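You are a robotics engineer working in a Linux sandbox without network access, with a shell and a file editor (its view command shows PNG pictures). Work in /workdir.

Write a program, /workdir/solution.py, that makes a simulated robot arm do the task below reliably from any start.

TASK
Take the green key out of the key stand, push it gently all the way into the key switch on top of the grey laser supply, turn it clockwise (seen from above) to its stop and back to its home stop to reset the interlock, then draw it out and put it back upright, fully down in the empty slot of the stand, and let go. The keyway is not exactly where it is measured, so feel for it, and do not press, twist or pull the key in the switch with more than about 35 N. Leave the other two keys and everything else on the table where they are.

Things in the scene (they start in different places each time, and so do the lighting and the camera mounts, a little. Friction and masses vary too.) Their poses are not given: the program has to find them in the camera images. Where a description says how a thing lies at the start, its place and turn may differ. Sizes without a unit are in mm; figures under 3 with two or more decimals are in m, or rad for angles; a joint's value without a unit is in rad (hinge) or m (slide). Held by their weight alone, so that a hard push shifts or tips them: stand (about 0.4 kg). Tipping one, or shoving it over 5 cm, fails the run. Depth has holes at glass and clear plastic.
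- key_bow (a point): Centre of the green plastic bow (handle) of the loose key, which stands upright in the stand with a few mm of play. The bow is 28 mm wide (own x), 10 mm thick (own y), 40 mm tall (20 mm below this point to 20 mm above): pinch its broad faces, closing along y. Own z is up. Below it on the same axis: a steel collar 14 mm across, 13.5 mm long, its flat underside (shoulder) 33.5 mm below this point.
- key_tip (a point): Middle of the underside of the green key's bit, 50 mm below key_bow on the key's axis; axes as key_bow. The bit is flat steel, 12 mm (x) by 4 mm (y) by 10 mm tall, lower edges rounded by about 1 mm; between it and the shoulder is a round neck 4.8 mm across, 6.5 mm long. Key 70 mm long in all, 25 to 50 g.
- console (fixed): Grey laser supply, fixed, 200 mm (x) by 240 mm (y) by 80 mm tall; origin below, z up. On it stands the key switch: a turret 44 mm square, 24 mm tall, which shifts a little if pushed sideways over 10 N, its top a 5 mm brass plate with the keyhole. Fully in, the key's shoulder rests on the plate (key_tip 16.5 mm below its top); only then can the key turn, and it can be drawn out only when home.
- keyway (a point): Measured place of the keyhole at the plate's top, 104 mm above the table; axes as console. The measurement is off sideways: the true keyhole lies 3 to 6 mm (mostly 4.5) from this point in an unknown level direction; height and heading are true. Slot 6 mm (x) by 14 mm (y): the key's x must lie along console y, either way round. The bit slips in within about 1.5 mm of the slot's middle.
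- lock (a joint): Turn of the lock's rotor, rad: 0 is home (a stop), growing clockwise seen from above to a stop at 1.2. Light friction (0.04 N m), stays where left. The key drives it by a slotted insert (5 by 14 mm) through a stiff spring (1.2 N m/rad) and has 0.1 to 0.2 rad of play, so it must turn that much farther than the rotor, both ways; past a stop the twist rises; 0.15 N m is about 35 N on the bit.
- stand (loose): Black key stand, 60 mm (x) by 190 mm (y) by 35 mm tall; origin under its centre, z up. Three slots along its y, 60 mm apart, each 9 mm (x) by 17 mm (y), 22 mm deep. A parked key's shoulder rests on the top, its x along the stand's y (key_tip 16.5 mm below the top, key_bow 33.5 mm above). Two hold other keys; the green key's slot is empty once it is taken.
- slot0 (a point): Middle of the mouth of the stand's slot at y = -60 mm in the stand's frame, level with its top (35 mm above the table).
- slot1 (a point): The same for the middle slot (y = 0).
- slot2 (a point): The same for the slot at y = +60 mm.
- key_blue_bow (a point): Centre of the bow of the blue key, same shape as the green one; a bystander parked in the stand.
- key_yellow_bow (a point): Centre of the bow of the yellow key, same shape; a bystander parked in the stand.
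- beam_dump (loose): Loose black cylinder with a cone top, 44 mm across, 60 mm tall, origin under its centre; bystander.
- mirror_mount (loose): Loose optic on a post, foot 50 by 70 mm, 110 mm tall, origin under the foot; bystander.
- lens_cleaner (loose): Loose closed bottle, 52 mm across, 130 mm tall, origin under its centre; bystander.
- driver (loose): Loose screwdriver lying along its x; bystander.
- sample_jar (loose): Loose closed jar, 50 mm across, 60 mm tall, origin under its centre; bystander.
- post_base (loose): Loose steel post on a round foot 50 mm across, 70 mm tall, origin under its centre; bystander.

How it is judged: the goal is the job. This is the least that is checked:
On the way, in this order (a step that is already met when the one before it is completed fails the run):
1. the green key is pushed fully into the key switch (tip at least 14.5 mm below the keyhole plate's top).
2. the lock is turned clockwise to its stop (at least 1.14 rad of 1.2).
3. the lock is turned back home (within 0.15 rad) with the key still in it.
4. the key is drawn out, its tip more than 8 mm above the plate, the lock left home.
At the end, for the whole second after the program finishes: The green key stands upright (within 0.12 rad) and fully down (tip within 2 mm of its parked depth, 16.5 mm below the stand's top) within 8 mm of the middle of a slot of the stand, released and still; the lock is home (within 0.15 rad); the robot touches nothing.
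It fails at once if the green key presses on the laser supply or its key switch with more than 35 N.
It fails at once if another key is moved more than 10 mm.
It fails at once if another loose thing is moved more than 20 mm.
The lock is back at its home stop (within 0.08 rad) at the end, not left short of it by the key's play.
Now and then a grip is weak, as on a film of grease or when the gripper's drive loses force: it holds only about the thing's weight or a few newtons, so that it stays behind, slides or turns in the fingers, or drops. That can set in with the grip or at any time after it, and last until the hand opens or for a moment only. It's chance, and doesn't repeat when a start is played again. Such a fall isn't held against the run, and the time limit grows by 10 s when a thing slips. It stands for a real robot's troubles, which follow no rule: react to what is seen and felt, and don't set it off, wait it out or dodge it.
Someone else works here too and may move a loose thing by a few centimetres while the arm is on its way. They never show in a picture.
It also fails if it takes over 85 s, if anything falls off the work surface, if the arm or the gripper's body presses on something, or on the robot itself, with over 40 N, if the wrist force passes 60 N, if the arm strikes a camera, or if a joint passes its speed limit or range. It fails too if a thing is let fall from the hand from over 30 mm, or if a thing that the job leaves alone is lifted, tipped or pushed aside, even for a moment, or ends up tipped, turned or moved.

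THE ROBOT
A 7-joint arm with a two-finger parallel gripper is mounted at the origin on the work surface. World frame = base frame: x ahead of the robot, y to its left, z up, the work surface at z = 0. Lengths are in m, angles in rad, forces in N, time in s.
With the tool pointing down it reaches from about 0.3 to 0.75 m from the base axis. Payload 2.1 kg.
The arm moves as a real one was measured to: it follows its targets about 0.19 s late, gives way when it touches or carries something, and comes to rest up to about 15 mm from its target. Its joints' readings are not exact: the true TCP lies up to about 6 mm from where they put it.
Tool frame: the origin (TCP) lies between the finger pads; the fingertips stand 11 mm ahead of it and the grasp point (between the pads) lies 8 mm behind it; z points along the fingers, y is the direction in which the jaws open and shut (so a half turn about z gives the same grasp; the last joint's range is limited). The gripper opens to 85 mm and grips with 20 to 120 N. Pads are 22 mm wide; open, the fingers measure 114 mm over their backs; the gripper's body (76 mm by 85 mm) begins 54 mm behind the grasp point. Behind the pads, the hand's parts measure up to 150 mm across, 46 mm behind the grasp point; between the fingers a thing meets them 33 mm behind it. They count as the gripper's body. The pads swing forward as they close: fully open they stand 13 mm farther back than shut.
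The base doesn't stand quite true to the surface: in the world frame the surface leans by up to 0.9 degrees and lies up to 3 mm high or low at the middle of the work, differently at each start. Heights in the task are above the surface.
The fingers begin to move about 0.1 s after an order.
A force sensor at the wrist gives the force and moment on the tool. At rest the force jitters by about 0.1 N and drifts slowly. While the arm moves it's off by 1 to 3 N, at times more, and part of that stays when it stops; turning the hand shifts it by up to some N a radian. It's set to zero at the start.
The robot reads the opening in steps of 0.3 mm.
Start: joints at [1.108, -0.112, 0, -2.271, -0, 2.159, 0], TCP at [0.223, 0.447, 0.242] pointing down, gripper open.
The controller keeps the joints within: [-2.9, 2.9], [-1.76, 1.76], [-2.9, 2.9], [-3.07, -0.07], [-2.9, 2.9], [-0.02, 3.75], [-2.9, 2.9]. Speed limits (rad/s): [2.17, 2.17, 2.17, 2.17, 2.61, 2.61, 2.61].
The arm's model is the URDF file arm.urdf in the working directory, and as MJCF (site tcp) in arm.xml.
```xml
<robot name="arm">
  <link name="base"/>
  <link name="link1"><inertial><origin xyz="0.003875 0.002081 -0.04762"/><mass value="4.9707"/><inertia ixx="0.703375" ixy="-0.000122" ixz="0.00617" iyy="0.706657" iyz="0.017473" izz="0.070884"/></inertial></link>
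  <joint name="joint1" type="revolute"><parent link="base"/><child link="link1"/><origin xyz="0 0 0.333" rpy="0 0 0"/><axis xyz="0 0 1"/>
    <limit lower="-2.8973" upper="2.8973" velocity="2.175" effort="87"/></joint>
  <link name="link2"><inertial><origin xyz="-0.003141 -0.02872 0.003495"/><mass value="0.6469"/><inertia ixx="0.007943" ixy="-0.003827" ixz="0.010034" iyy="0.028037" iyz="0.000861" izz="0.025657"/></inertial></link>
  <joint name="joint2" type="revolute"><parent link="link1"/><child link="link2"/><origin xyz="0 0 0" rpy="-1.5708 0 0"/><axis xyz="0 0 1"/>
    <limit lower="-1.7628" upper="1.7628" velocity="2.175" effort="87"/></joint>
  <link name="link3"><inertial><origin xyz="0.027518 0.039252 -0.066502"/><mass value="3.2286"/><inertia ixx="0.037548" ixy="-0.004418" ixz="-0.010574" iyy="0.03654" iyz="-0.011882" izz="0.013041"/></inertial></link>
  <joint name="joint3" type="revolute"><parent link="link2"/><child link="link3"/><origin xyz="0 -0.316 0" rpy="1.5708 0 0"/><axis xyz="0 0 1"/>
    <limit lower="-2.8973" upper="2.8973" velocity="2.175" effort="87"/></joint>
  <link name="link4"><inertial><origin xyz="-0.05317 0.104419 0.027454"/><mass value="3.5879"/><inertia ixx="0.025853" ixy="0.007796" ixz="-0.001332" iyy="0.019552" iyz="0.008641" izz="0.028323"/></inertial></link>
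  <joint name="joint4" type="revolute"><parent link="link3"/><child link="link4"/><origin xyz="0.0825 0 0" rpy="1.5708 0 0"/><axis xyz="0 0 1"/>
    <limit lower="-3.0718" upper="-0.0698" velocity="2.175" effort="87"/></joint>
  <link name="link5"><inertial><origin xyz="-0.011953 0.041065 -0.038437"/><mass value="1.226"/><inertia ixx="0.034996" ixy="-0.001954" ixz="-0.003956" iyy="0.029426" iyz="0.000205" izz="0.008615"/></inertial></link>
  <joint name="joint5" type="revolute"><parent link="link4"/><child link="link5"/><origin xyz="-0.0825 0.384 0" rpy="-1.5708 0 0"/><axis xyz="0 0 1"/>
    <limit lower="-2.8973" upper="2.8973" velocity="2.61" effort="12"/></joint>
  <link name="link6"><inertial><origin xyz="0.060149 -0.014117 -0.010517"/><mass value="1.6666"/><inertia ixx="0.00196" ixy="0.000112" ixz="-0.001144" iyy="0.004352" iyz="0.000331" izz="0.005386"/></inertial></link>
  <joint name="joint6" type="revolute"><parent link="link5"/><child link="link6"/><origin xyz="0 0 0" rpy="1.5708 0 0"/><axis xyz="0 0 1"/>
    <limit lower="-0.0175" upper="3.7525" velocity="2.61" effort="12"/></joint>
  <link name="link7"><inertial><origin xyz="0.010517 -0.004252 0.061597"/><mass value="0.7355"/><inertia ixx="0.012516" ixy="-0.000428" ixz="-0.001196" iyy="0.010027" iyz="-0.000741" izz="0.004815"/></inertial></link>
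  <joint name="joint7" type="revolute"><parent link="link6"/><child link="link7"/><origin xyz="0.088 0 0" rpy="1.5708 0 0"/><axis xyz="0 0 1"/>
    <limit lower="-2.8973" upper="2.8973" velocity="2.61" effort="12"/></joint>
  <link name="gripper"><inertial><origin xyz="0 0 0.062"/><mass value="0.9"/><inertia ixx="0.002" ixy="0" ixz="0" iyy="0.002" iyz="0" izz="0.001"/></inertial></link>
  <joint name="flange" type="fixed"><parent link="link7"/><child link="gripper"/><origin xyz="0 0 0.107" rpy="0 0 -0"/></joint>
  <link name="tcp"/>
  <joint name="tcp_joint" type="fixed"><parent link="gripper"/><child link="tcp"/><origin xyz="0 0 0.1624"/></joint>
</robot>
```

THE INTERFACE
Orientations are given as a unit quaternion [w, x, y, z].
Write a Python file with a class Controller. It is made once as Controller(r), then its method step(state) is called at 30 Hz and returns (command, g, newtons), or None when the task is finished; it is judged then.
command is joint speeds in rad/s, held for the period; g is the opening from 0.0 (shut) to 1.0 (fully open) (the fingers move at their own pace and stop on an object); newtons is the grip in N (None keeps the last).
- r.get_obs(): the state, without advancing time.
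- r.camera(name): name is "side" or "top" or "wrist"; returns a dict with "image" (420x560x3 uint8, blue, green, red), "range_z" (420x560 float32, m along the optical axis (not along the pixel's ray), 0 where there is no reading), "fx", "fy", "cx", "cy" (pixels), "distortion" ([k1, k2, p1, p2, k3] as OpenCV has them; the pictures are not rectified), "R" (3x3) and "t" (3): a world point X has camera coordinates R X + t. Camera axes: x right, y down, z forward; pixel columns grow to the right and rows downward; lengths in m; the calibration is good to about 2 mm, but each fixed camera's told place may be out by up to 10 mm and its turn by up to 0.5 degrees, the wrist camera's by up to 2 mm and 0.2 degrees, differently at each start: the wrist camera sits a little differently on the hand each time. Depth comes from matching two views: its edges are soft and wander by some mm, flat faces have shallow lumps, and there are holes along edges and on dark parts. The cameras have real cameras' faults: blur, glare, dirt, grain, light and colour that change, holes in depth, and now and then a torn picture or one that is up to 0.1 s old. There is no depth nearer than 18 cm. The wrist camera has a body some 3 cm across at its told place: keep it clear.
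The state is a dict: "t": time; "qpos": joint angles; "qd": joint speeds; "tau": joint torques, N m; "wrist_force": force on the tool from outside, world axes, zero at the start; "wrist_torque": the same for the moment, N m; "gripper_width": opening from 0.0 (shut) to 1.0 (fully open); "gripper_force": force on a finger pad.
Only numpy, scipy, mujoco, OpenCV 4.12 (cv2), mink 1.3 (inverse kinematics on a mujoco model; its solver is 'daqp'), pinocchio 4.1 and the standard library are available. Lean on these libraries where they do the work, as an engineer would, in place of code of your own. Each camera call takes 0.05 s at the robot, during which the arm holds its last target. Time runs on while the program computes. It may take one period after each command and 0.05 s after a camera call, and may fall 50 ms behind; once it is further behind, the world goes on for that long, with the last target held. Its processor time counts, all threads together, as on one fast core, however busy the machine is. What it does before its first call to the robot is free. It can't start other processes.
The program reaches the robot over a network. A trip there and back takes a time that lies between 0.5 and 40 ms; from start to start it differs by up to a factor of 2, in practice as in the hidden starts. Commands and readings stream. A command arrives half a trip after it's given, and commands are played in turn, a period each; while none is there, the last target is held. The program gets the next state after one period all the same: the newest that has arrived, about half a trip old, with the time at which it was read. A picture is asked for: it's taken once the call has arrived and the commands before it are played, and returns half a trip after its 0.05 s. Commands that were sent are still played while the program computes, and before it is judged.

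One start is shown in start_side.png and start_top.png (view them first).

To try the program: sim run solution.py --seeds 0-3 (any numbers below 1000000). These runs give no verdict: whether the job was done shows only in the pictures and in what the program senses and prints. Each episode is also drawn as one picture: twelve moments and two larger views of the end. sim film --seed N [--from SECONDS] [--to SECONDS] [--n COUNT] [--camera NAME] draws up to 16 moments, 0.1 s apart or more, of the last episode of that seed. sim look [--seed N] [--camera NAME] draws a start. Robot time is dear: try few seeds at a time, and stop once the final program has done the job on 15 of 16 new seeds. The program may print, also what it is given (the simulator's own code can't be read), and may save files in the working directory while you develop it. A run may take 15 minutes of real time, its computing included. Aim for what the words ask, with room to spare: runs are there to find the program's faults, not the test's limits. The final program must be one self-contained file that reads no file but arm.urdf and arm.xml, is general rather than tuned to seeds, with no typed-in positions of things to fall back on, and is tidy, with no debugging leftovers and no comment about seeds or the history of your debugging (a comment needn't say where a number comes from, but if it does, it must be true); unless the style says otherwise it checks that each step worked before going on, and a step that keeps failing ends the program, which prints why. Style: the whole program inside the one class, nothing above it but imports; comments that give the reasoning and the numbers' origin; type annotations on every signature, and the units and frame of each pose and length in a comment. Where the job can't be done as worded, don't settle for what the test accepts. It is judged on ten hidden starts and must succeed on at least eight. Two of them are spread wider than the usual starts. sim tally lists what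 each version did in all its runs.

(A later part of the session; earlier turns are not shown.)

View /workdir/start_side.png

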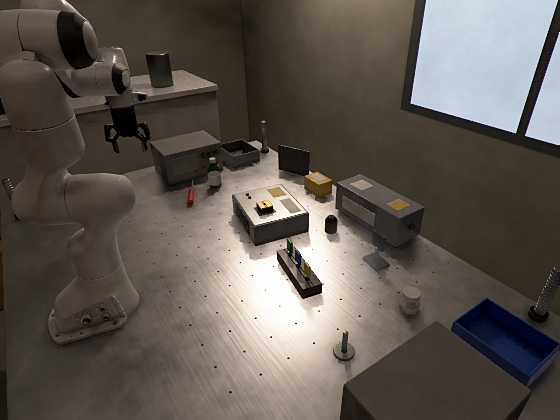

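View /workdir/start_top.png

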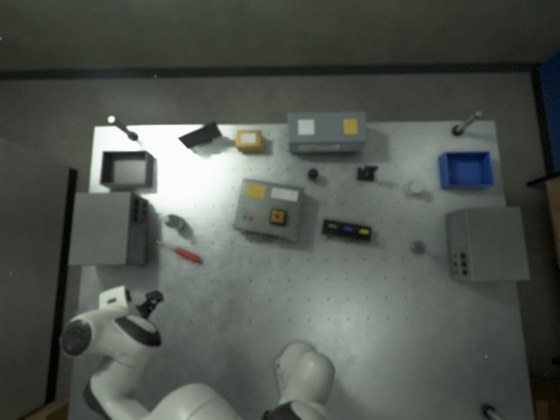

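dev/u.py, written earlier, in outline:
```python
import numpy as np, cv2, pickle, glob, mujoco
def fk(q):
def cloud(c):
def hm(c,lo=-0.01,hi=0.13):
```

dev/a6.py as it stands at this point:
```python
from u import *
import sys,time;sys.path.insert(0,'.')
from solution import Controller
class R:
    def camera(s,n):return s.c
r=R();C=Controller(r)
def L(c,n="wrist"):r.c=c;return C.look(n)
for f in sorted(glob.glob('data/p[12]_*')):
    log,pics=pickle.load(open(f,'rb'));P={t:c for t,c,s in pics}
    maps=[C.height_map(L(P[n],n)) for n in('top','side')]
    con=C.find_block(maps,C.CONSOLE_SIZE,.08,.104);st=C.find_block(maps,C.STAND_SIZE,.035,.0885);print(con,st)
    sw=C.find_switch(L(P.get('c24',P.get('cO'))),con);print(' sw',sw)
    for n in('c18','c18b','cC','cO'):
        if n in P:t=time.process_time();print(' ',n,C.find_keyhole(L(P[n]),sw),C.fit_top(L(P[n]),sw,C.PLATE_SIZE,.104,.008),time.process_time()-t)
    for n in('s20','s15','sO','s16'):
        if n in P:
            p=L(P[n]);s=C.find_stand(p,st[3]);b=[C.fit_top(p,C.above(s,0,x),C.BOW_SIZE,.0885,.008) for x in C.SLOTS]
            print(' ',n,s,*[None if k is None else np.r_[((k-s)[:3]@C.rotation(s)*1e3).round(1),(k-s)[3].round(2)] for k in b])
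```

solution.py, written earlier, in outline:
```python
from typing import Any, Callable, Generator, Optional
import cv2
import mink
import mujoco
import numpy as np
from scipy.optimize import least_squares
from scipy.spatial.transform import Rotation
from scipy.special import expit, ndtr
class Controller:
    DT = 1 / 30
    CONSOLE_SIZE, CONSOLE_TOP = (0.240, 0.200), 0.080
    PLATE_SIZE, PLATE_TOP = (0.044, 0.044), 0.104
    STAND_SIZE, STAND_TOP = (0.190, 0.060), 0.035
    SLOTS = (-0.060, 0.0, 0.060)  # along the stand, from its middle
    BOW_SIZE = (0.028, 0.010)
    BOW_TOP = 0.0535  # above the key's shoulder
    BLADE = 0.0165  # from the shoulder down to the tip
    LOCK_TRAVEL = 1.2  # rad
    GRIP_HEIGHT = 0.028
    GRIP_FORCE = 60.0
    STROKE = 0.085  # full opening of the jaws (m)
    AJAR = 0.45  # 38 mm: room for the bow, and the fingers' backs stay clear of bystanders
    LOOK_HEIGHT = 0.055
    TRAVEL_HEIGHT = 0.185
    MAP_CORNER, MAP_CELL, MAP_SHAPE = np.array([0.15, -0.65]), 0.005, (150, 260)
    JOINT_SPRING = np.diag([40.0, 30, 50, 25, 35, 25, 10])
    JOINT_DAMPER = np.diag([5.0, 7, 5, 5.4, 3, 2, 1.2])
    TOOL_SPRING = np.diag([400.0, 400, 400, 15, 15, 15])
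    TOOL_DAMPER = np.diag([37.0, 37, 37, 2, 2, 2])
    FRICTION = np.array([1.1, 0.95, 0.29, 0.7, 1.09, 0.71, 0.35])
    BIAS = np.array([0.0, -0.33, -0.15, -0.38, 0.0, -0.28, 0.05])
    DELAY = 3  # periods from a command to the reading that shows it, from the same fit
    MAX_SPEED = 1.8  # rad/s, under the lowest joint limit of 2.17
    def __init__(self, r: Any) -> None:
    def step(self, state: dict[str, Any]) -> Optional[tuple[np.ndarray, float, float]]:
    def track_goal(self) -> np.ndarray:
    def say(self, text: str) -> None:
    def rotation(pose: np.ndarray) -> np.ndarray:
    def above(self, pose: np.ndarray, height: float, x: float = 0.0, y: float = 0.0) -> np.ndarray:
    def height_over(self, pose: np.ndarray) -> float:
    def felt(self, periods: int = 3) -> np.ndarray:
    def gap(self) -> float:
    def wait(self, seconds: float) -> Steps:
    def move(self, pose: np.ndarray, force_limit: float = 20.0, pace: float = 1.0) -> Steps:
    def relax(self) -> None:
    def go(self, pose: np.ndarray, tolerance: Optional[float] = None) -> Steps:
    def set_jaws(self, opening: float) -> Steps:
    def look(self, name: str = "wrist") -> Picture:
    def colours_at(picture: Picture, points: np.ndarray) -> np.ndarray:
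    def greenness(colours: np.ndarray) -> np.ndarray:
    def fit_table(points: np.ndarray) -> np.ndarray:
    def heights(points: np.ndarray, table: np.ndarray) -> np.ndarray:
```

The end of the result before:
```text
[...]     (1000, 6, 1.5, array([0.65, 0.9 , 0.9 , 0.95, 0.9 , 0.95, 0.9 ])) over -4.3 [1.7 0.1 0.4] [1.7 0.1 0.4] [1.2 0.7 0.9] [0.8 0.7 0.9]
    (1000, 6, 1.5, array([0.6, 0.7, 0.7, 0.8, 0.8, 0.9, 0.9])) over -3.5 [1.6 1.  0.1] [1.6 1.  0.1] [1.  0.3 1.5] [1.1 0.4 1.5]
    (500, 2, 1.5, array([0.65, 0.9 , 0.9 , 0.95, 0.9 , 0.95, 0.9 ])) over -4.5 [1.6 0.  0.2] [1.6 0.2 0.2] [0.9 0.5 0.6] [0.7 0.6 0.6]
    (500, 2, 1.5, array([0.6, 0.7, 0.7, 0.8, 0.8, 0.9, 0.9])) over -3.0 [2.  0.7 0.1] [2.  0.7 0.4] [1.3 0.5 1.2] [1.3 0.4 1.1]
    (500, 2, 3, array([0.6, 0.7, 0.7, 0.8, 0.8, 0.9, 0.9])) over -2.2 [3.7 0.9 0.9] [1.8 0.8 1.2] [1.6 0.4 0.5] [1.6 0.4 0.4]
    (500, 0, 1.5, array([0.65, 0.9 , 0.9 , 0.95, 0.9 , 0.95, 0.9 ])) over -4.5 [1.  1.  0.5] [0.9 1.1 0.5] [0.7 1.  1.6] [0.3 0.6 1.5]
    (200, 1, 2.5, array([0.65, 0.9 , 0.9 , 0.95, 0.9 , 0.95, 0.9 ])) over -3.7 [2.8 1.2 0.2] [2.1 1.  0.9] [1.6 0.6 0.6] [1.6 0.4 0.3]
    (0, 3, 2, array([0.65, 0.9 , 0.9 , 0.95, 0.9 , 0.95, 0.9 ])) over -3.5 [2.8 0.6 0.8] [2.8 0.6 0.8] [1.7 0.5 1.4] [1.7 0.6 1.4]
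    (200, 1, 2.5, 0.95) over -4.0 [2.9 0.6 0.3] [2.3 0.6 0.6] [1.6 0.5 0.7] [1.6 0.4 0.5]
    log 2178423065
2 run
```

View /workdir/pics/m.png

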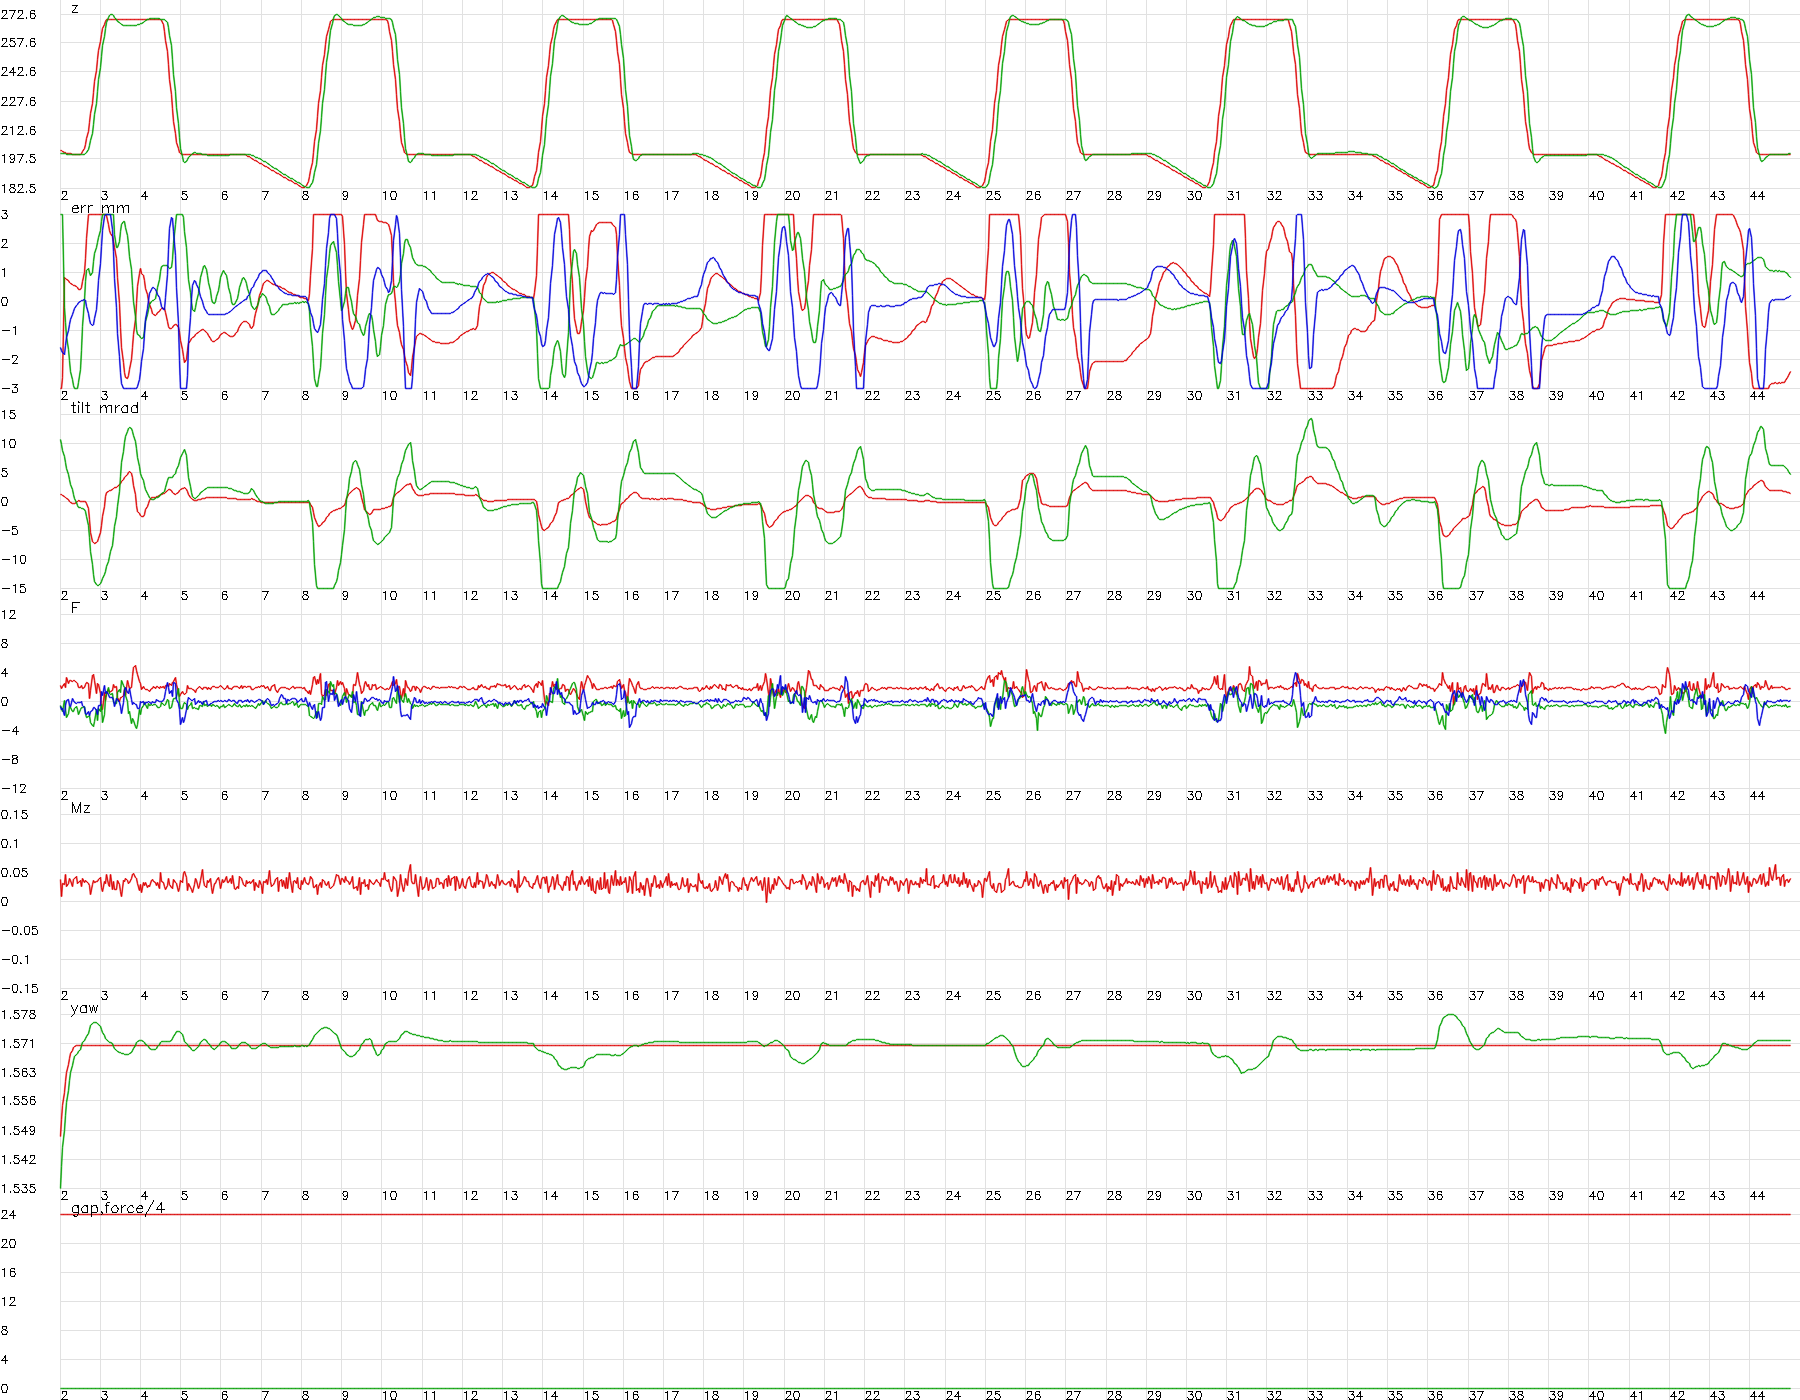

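```bash
cd /workdir; cat > dev/a7.py <<'E'
from u import *
import sys;sys.path.insert(0,'.')
from solution import Controller as C
pan=[];rows=[]
for i in('2175276296','2175276477','2175276376','2175276227'):
    log,pics=pickle.load(open(f'data/r_{i}.pkl','rb'))
    k=int(np.argmin([l[1][3] for l in log]));L=log[k-150:k+160];pan.append(('Mz',[[l[4][5],l[1][3]/10] for l in L],-.15,.18))
    row=[]
    for fn,n,c,s,g in pics:
        if n=='wrist' and s['gripper_width']<.5:
            p,R=fk(s['qpos']);x,y=np.mgrid[-45:45.1:.5,-10:10.1:.5]
            P=np.dstack([x,y,0*x])/1e3
            Rc=np.array([[0.0004,0.9518,0.3067],[-1,.0001,.0008],[.0007,-.3067,.9518]]);R=c['R'].T@Rc.T;p=c['eye']-R@[-.0783,.0135,-.1321]
            col=C.colours_at(c,p+P@R.T);G=C.greenness(cv2.GaussianBlur(col,(0,0),1.5))
            pr=G[:,15:28].mean(1);lv=np.median(pr[60:110]);on=np.flatnonzero(pr>.3*lv)
            print(i,round(s['t'],1),lv.round(2),col[60:110,18:24].mean((0,1)).round(),x[on[[0,-1]],0] if len(on) else None,len(on)/2)
            row+=[np.clip(col/np.percentile(col,90)*200,0,255).astype('u1'),cv2.applyColorMap(np.clip(G*255+128,0,255).astype('u1'),cv2.COLORMAP_TURBO)]
    rows.append(np.hstack(row[:22]))
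plot(np.arange(310)/30,pan);cv2.imwrite('pics/m2.png',cv2.resize(np.vstack(rows),None,fx=2,fy=2))
E
python dev/a7.py
```

View /workdir/pics/m.png

View /workdir/pics/m2.png

```text
2175276296 11.1 0.19 [43. 60. 43.] [-18.   34.5] 43.5
2175276296 11.6 0.17 [38. 52. 38.] [-17.5  32. ] 50.0
2175276296 12.1 0.18 [40. 55. 40.] [-17.5  31.5] 48.5
2175276296 14.2 0.12 [31. 47. 37.] [-15.5  35.5] 51.5
2175276296 16.2 0.12 [30. 47. 37.] [-14.5  32. ] 47.0
2175276296 18.2 0.11 [30. 48. 38.] [-14.   32.5] 47.0
2175276296 27.3 0.11 [30. 49. 39.] [-14.   32.5] 47.0
2175276296 28.4 0.13 [31. 48. 37.] [-14.5  32. ] 47.0
2175276296 30.9 0.12 [44. 60. 47.] [-15.  32.] 47.5
2175276296 31.2 0.13 [45. 61. 48.] [-15.  32.] 47.5
2175276296 34.1 0.13 [41. 56. 44.] [-18.  33.] 51.5
2175276477 11.7 0.32 [0. 9. 1.] [-16.5  33. ] 50.0
2175276477 12.2 0.29 [0. 6. 0.] [-15.5  37. ] 33.5
2175276477 14.0 0.35 [0. 8. 1.] [-15.5  37. ] 33.0
2175276477 16.7 -0.16 [ 5. 17. 21.] [ 2. 39.] 37.5
2175276477 18.6 -0.15 [ 5. 15. 20.] [ 3. 39.] 33.0
2175276477 20.5 -0.14 [ 3. 13. 17.] [ 2.5 39. ] 35.0
2175276477 28.5 -0.05 [ 4. 15. 16.] [ 0.  38.5] 39.0
2175276477 29.8 -0.1 [ 5. 16. 19.] [ 2.  38.5] 37.0
2175276477 32.7 0.17 [1. 8. 5.] [-14.  38.] 31.0
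2175276477 33.0 0.17 [1. 8. 5.] [-14.  38.] 31.0
2175276477 35.7 0.34 [0. 8. 1.] [-15.5  37. ] 33.0
2175276376 10.6 0.16 [49. 66. 48.] [-18.  24.] 42.5
2175276376 11.1 0.07 [64. 70. 57.] [-15.5  33.5] 49.5
2175276376 11.9 0.08 [64. 72. 58.] [-17.5  33.5] 51.5
2175276376 13.8 0.07 [65. 73. 63.] [-15.   33.5] 49.0
2175276376 15.7 0.08 [62. 71. 61.] [-14.   33.5] 48.0
2175276376 17.4 0.08 [59. 69. 59.] [-14.5  34. ] 49.0
2175276376 26.1 0.08 [62. 71. 61.] [-14.5  34. ] 49.0
2175276376 27.2 0.09 [61. 70. 60.] [-14.   33.5] 48.0
2175276376 29.5 0.07 [64. 71. 60.] [-15.  36.] 51.5
2175276376 29.7 0.07 [66. 73. 62.] [-15.  36.] 51.5
2175276376 32.4 0.09 [62. 70. 57.] [-18.   33.5] 52.0
2175276227 11.2 0.42 [ 6. 24.  7.] [-18.   34.5] 53.0
2175276227 11.7 0.49 [ 3. 18.  3.] [-18.  32.] 50.5
2175276227 12.4 0.45 [ 5. 21.  6.] [-18.   33.5] 52.0
2175276227 14.2 0.23 [ 8. 21. 12.] [-15.   35.5] 51.0
2175276227 16.1 0.22 [ 8. 20. 11.] [-14.5  35.5] 50.5
2175276227 17.9 0.22 [ 7. 21. 12.] [-15.   35.5] 51.0
2175276227 26.4 0.21 [ 6. 19. 11.] [-15.   35.5] 51.0
2175276227 27.5 0.23 [ 8. 21. 12.] [-14.5  35. ] 50.0
2175276227 29.6 0.31 [ 8. 22. 10.] [-15.5  34. ] 50.0
2175276227 29.9 0.3 [ 8. 23. 11.] [-15.5  34.5] 50.5
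2175276227 32.6 0.4 [ 6. 22.  7.] [-17.5  34.5] 52.5
```

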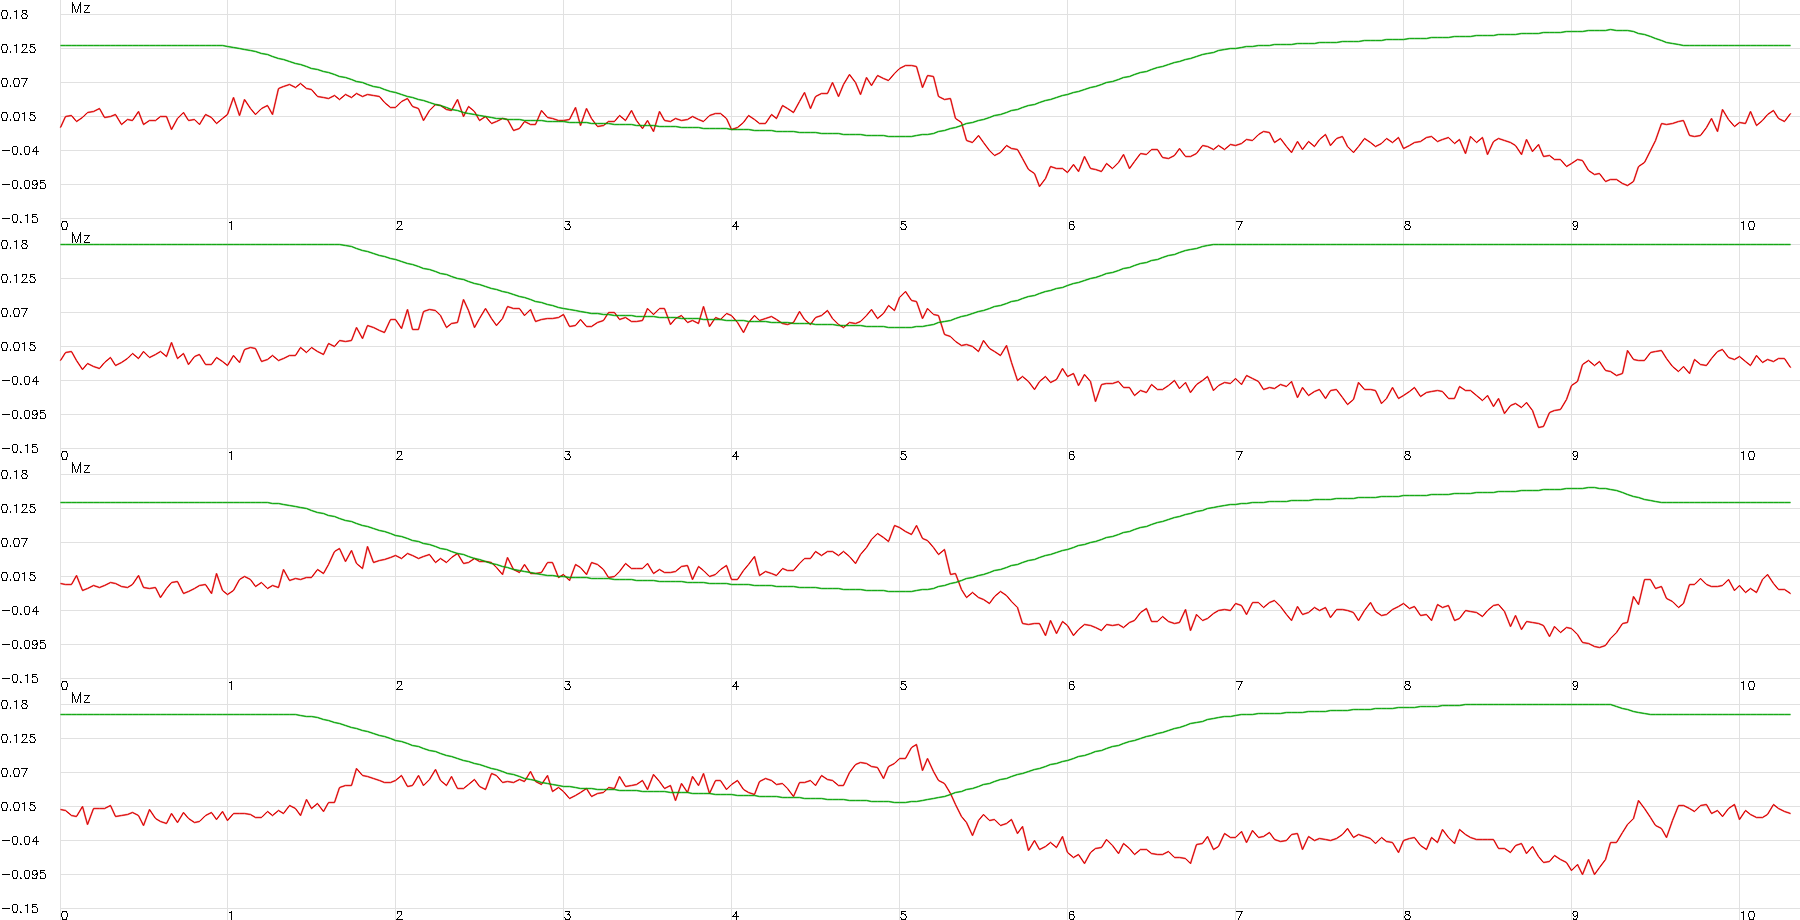

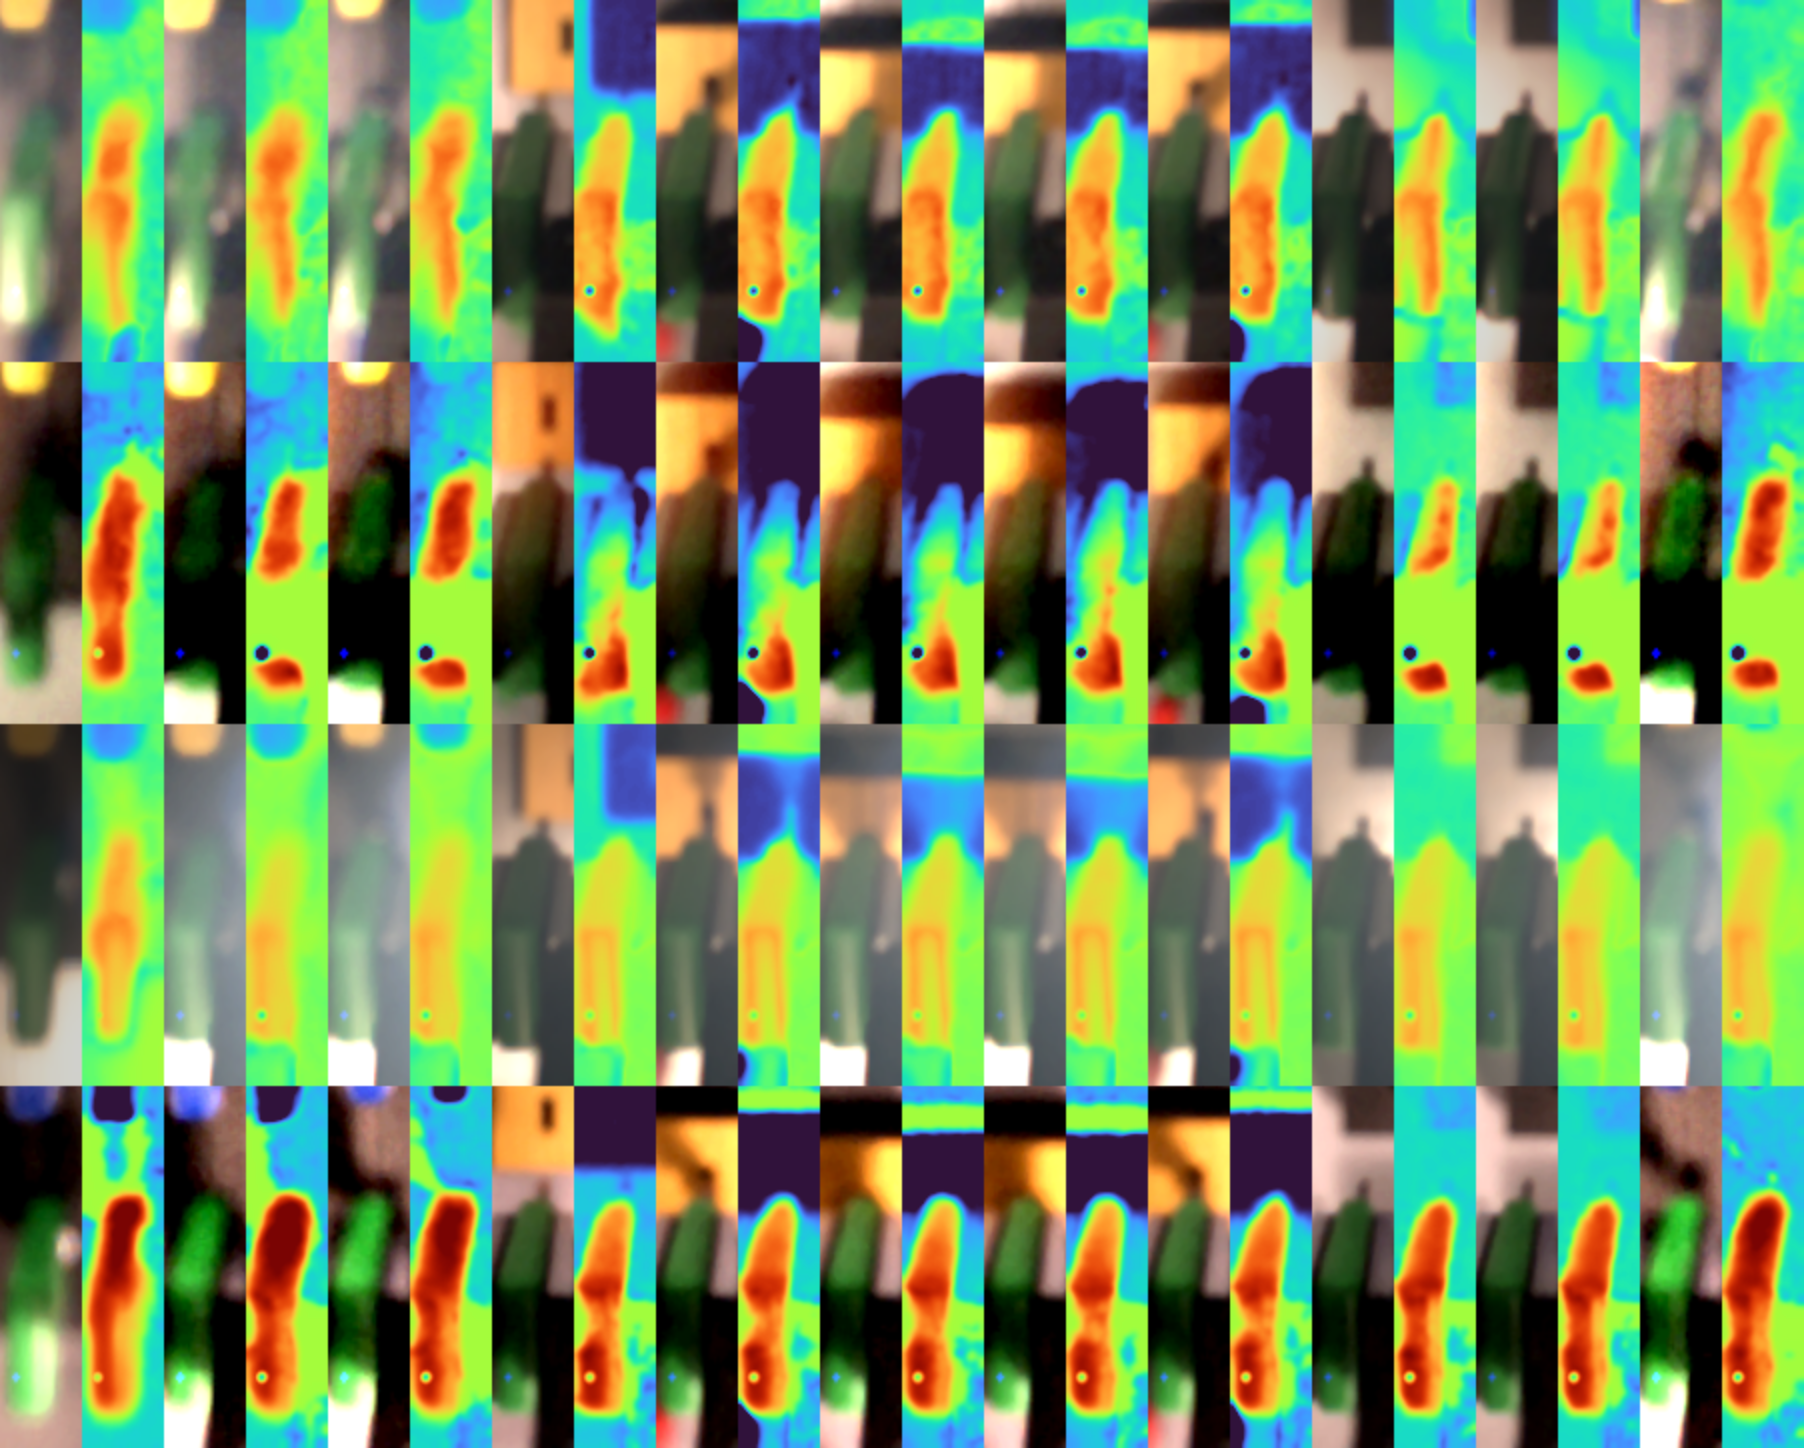

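```bash
cd /workdir; cat > dev/a8.py <<'E'
from u import *
rows=[]
for i in('2175276296','2175276477','2175276376','2175276227'):
    log,pics=pickle.load(open(f'data/r_{i}.pkl','rb'));row=[]
    for fn,n,c,s,g in pics:
        if n=='wrist' and s['gripper_width']<.5:
            z=c['range_z'][195:275,275:315];im=cv2.applyColorMap(np.clip((z-.17)/.06*255,0,255).astype('u1'),cv2.COLORMAP_TURBO);im[z==0]=0;im[:,0]=255;row.append(im)
    rows.append(np.hstack(row[:11]))
cv2.imwrite('pics/m2.png',cv2.resize(np.vstack(rows),None,fx=4,fy=4,interpolation=0))
E
python dev/a8.py
```

View /workdir/pics/m2.png

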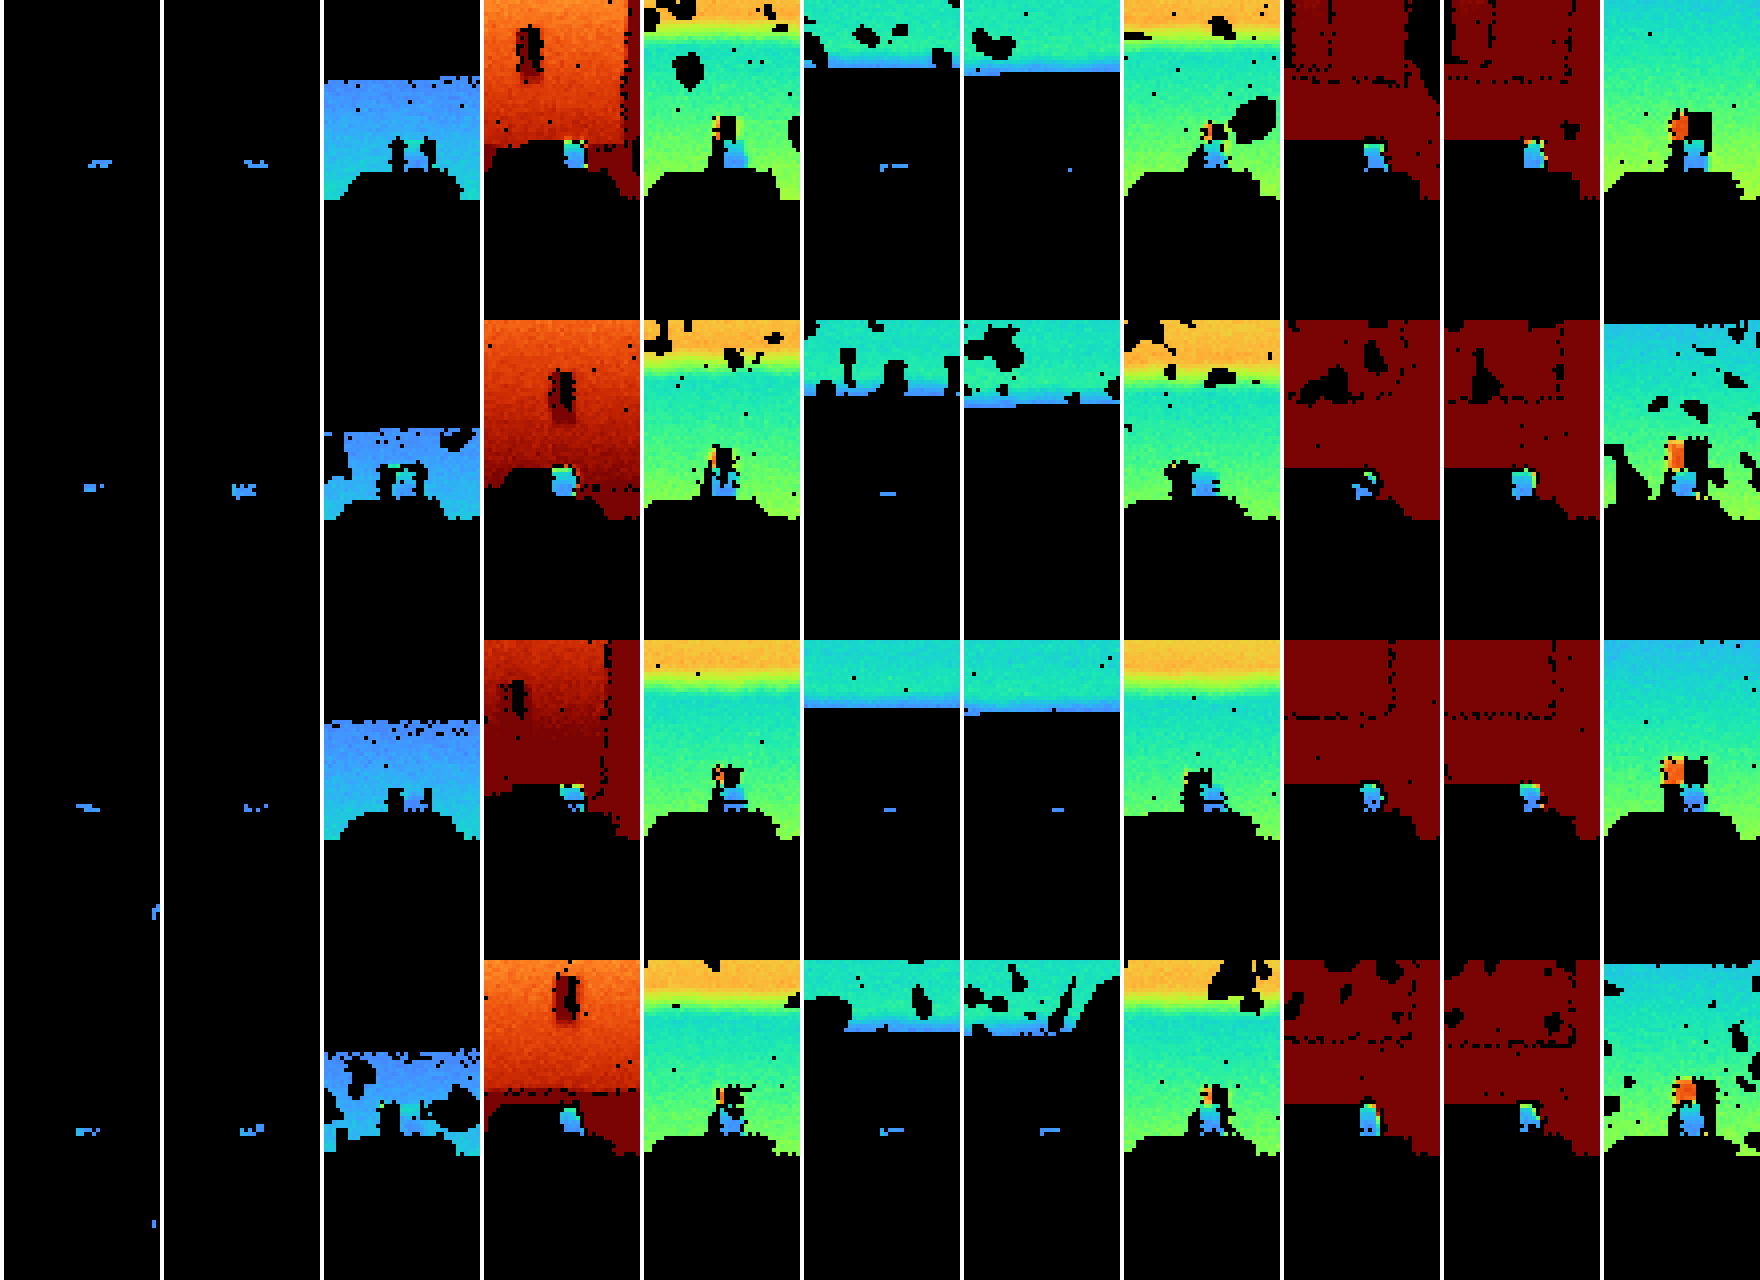

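```bash
cd /workdir; cat > dev/a9.py <<'E'
from u import *
rows=[]
Rc=np.array([[0.0004,0.9518,0.3067],[-1,.0001,.0008],[.0007,-.3067,.9518]])
for i in('2175276296','2175276477','2175276376','2175276227'):
    log,pics=pickle.load(open(f'data/r_{i}.pkl','rb'));row=[]
    for fn,n,c,s,g in pics:
        if n=='wrist' and s['gripper_width']<.2:
            R=c['R'].T@Rc.T;p=c['eye']-R@[-.0783,.0135,-.1321]
            X=(cloud(c)[c['range_z']>0]-p)@R*1e3;X=X[(abs(X[:,1])<7)&(abs(X[:,0])<25)&(X[:,2]<70)&(X[:,2]>20)]
            if 5<len(X)<70:
                Y=X[X[:,2]<43]
                print(i,round(s['t'],1),len(X),np.percentile(X[:,2],[50,70,80,90]).round(1),np.median(Y[:,:2],0).round(2),Y[:,1].mean().round(2),np.ptp(Y[:,1]).round(1))
                im=np.full((400,500,3),255,'u1')
                for x,y,z in X:cv2.circle(im,(int(150+x*10),int((z-30)*10)),2,(0,0,0),-1);cv2.circle(im,(int(380+y*10),int((z-30)*10)),2,(255,0,0),-1)
                cv2.rectangle(im,(90,45),(210,145),(0,0,255));cv2.rectangle(im,(360,45),(400,145),(0,0,255));row.append(im)
    rows.append(np.hstack(row[:3]))
cv2.imwrite('pics/m2.png',np.vstack(rows))
E
python dev/a9.py; python dev/a6.py | grep -e sO -e s16
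```

View /workdir/pics/m2.png

```text
2175276296 11.6 8 [34.8 34.9 35.2 35.4] [-3.11 -1.04] -1.07 3.9
2175276296 14.2 31 [37.8 40.2 43.1 50. ] [-3.95 -0.89] -0.96 3.4
2175276296 30.9 29 [37.4 39.8 41.9 45.6] [-3.82 -0.84] -1.01 4.5
2175276296 31.2 33 [38.5 41.2 45.9 57.1] [-3.95 -0.8 ] -0.68 3.4
2175276477 12.2 16 [34.6 35.  35.1 36.8] [-1.7   1.62] 1.38 3.8
2175276477 16.7 38 [38.3 40.4 41.8 48.8] [-2.41  1.24] 1.14 4.2
2175276477 32.7 15 [34.4 38.1 40.  46.5] [-2.07  1.67] 1.41 4.0
2175276477 33.0 35 [37.7 39.3 43.7 48.6] [-2.4  1.5] 1.46 3.3
2175276376 13.8 25 [39.7 40.5 42.4 52.5] [-3.68 -0.76] -0.76 4.1
2175276376 29.5 25 [36.6 39.6 40.5 42.9] [-4.06 -0.32] -0.28 3.0
2175276376 29.7 28 [37.4 39.7 45.1 49.3] [-4.1   0.14] -0.03 3.1
2175276227 11.7 10 [34.5 34.9 35.8 36. ] [-2.19 -0.24] -0.37 3.7
2175276227 14.2 27 [36.7 38.4 39.2 44.1] [-2.98 -0.12] -0.2 4.0
2175276227 29.6 34 [38.  41.4 42.6 47.6] [-3.15  0.14] 0.1 3.7
2175276227 29.9 25 [37.9 40.1 46.5 50.7] [-3.46  0.68] 0.36 3.2
  sO [ 0.6056 -0.2495  0.0434  1.8645 -0.0098  0.0065] [-59.6   -0.   -53.1    0.03] [ -0.   -0.2 -52.9   0. ] [ 59.9  -0.8 -53.1   0. ]
  s16 [ 0.6035 -0.2494  0.0428  1.8679 -0.01    0.0075] [-60.5    0.2  -53.     0.01] [ -0.6   0.5 -53.1   0. ] [ 58.7    0.2  -53.     0.01]
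  sO [ 0.525  -0.2403  0.0426  1.5718 -0.0152  0.0045] [-59.6    0.6  -53.     0.02] [ -0.1    0.4  -53.1   -0.02] [ 59.6    0.2  -53.     0.06]
  s16 [ 0.5233 -0.2395  0.0417  1.5734 -0.015   0.0059] [-60.7    0.4  -53.1   -0.03] [ -0.9    0.4  -53.1    0.03] [ 58.6   0.4 -53.1  -0. ]
  sO [ 0.5844 -0.3032  0.0355  1.7653 -0.0011 -0.0014] [-59.    -0.1  -52.8    0.02] [  0.6   -0.4  -53.1    0.03] [ 59.7   -0.1  -53.1   -0.02]
  s16 [ 0.5826 -0.3028  0.0347  1.7662 -0.0013 -0.0004] [-60.5    0.2  -53.    -0.01] [ -1.2    0.5  -53.    -0.01] [ 58.9    0.2  -52.9   -0.04]
  sO [ 0.5782 -0.2014  0.0406  1.5091  0.0011 -0.0114] [-59.7   0.3 -52.9   0. ] [ -0.1    0.   -52.8    0.05] [ 59.8    0.5  -53.    -0.01]
  s16 [ 0.5764 -0.2014  0.0397  1.5069  0.001  -0.0099] [-60.4   0.5 -52.9   0. ] [ -0.9   -0.2  -53.     0.07] [ 59.4    0.1  -52.8   -0.04]
```

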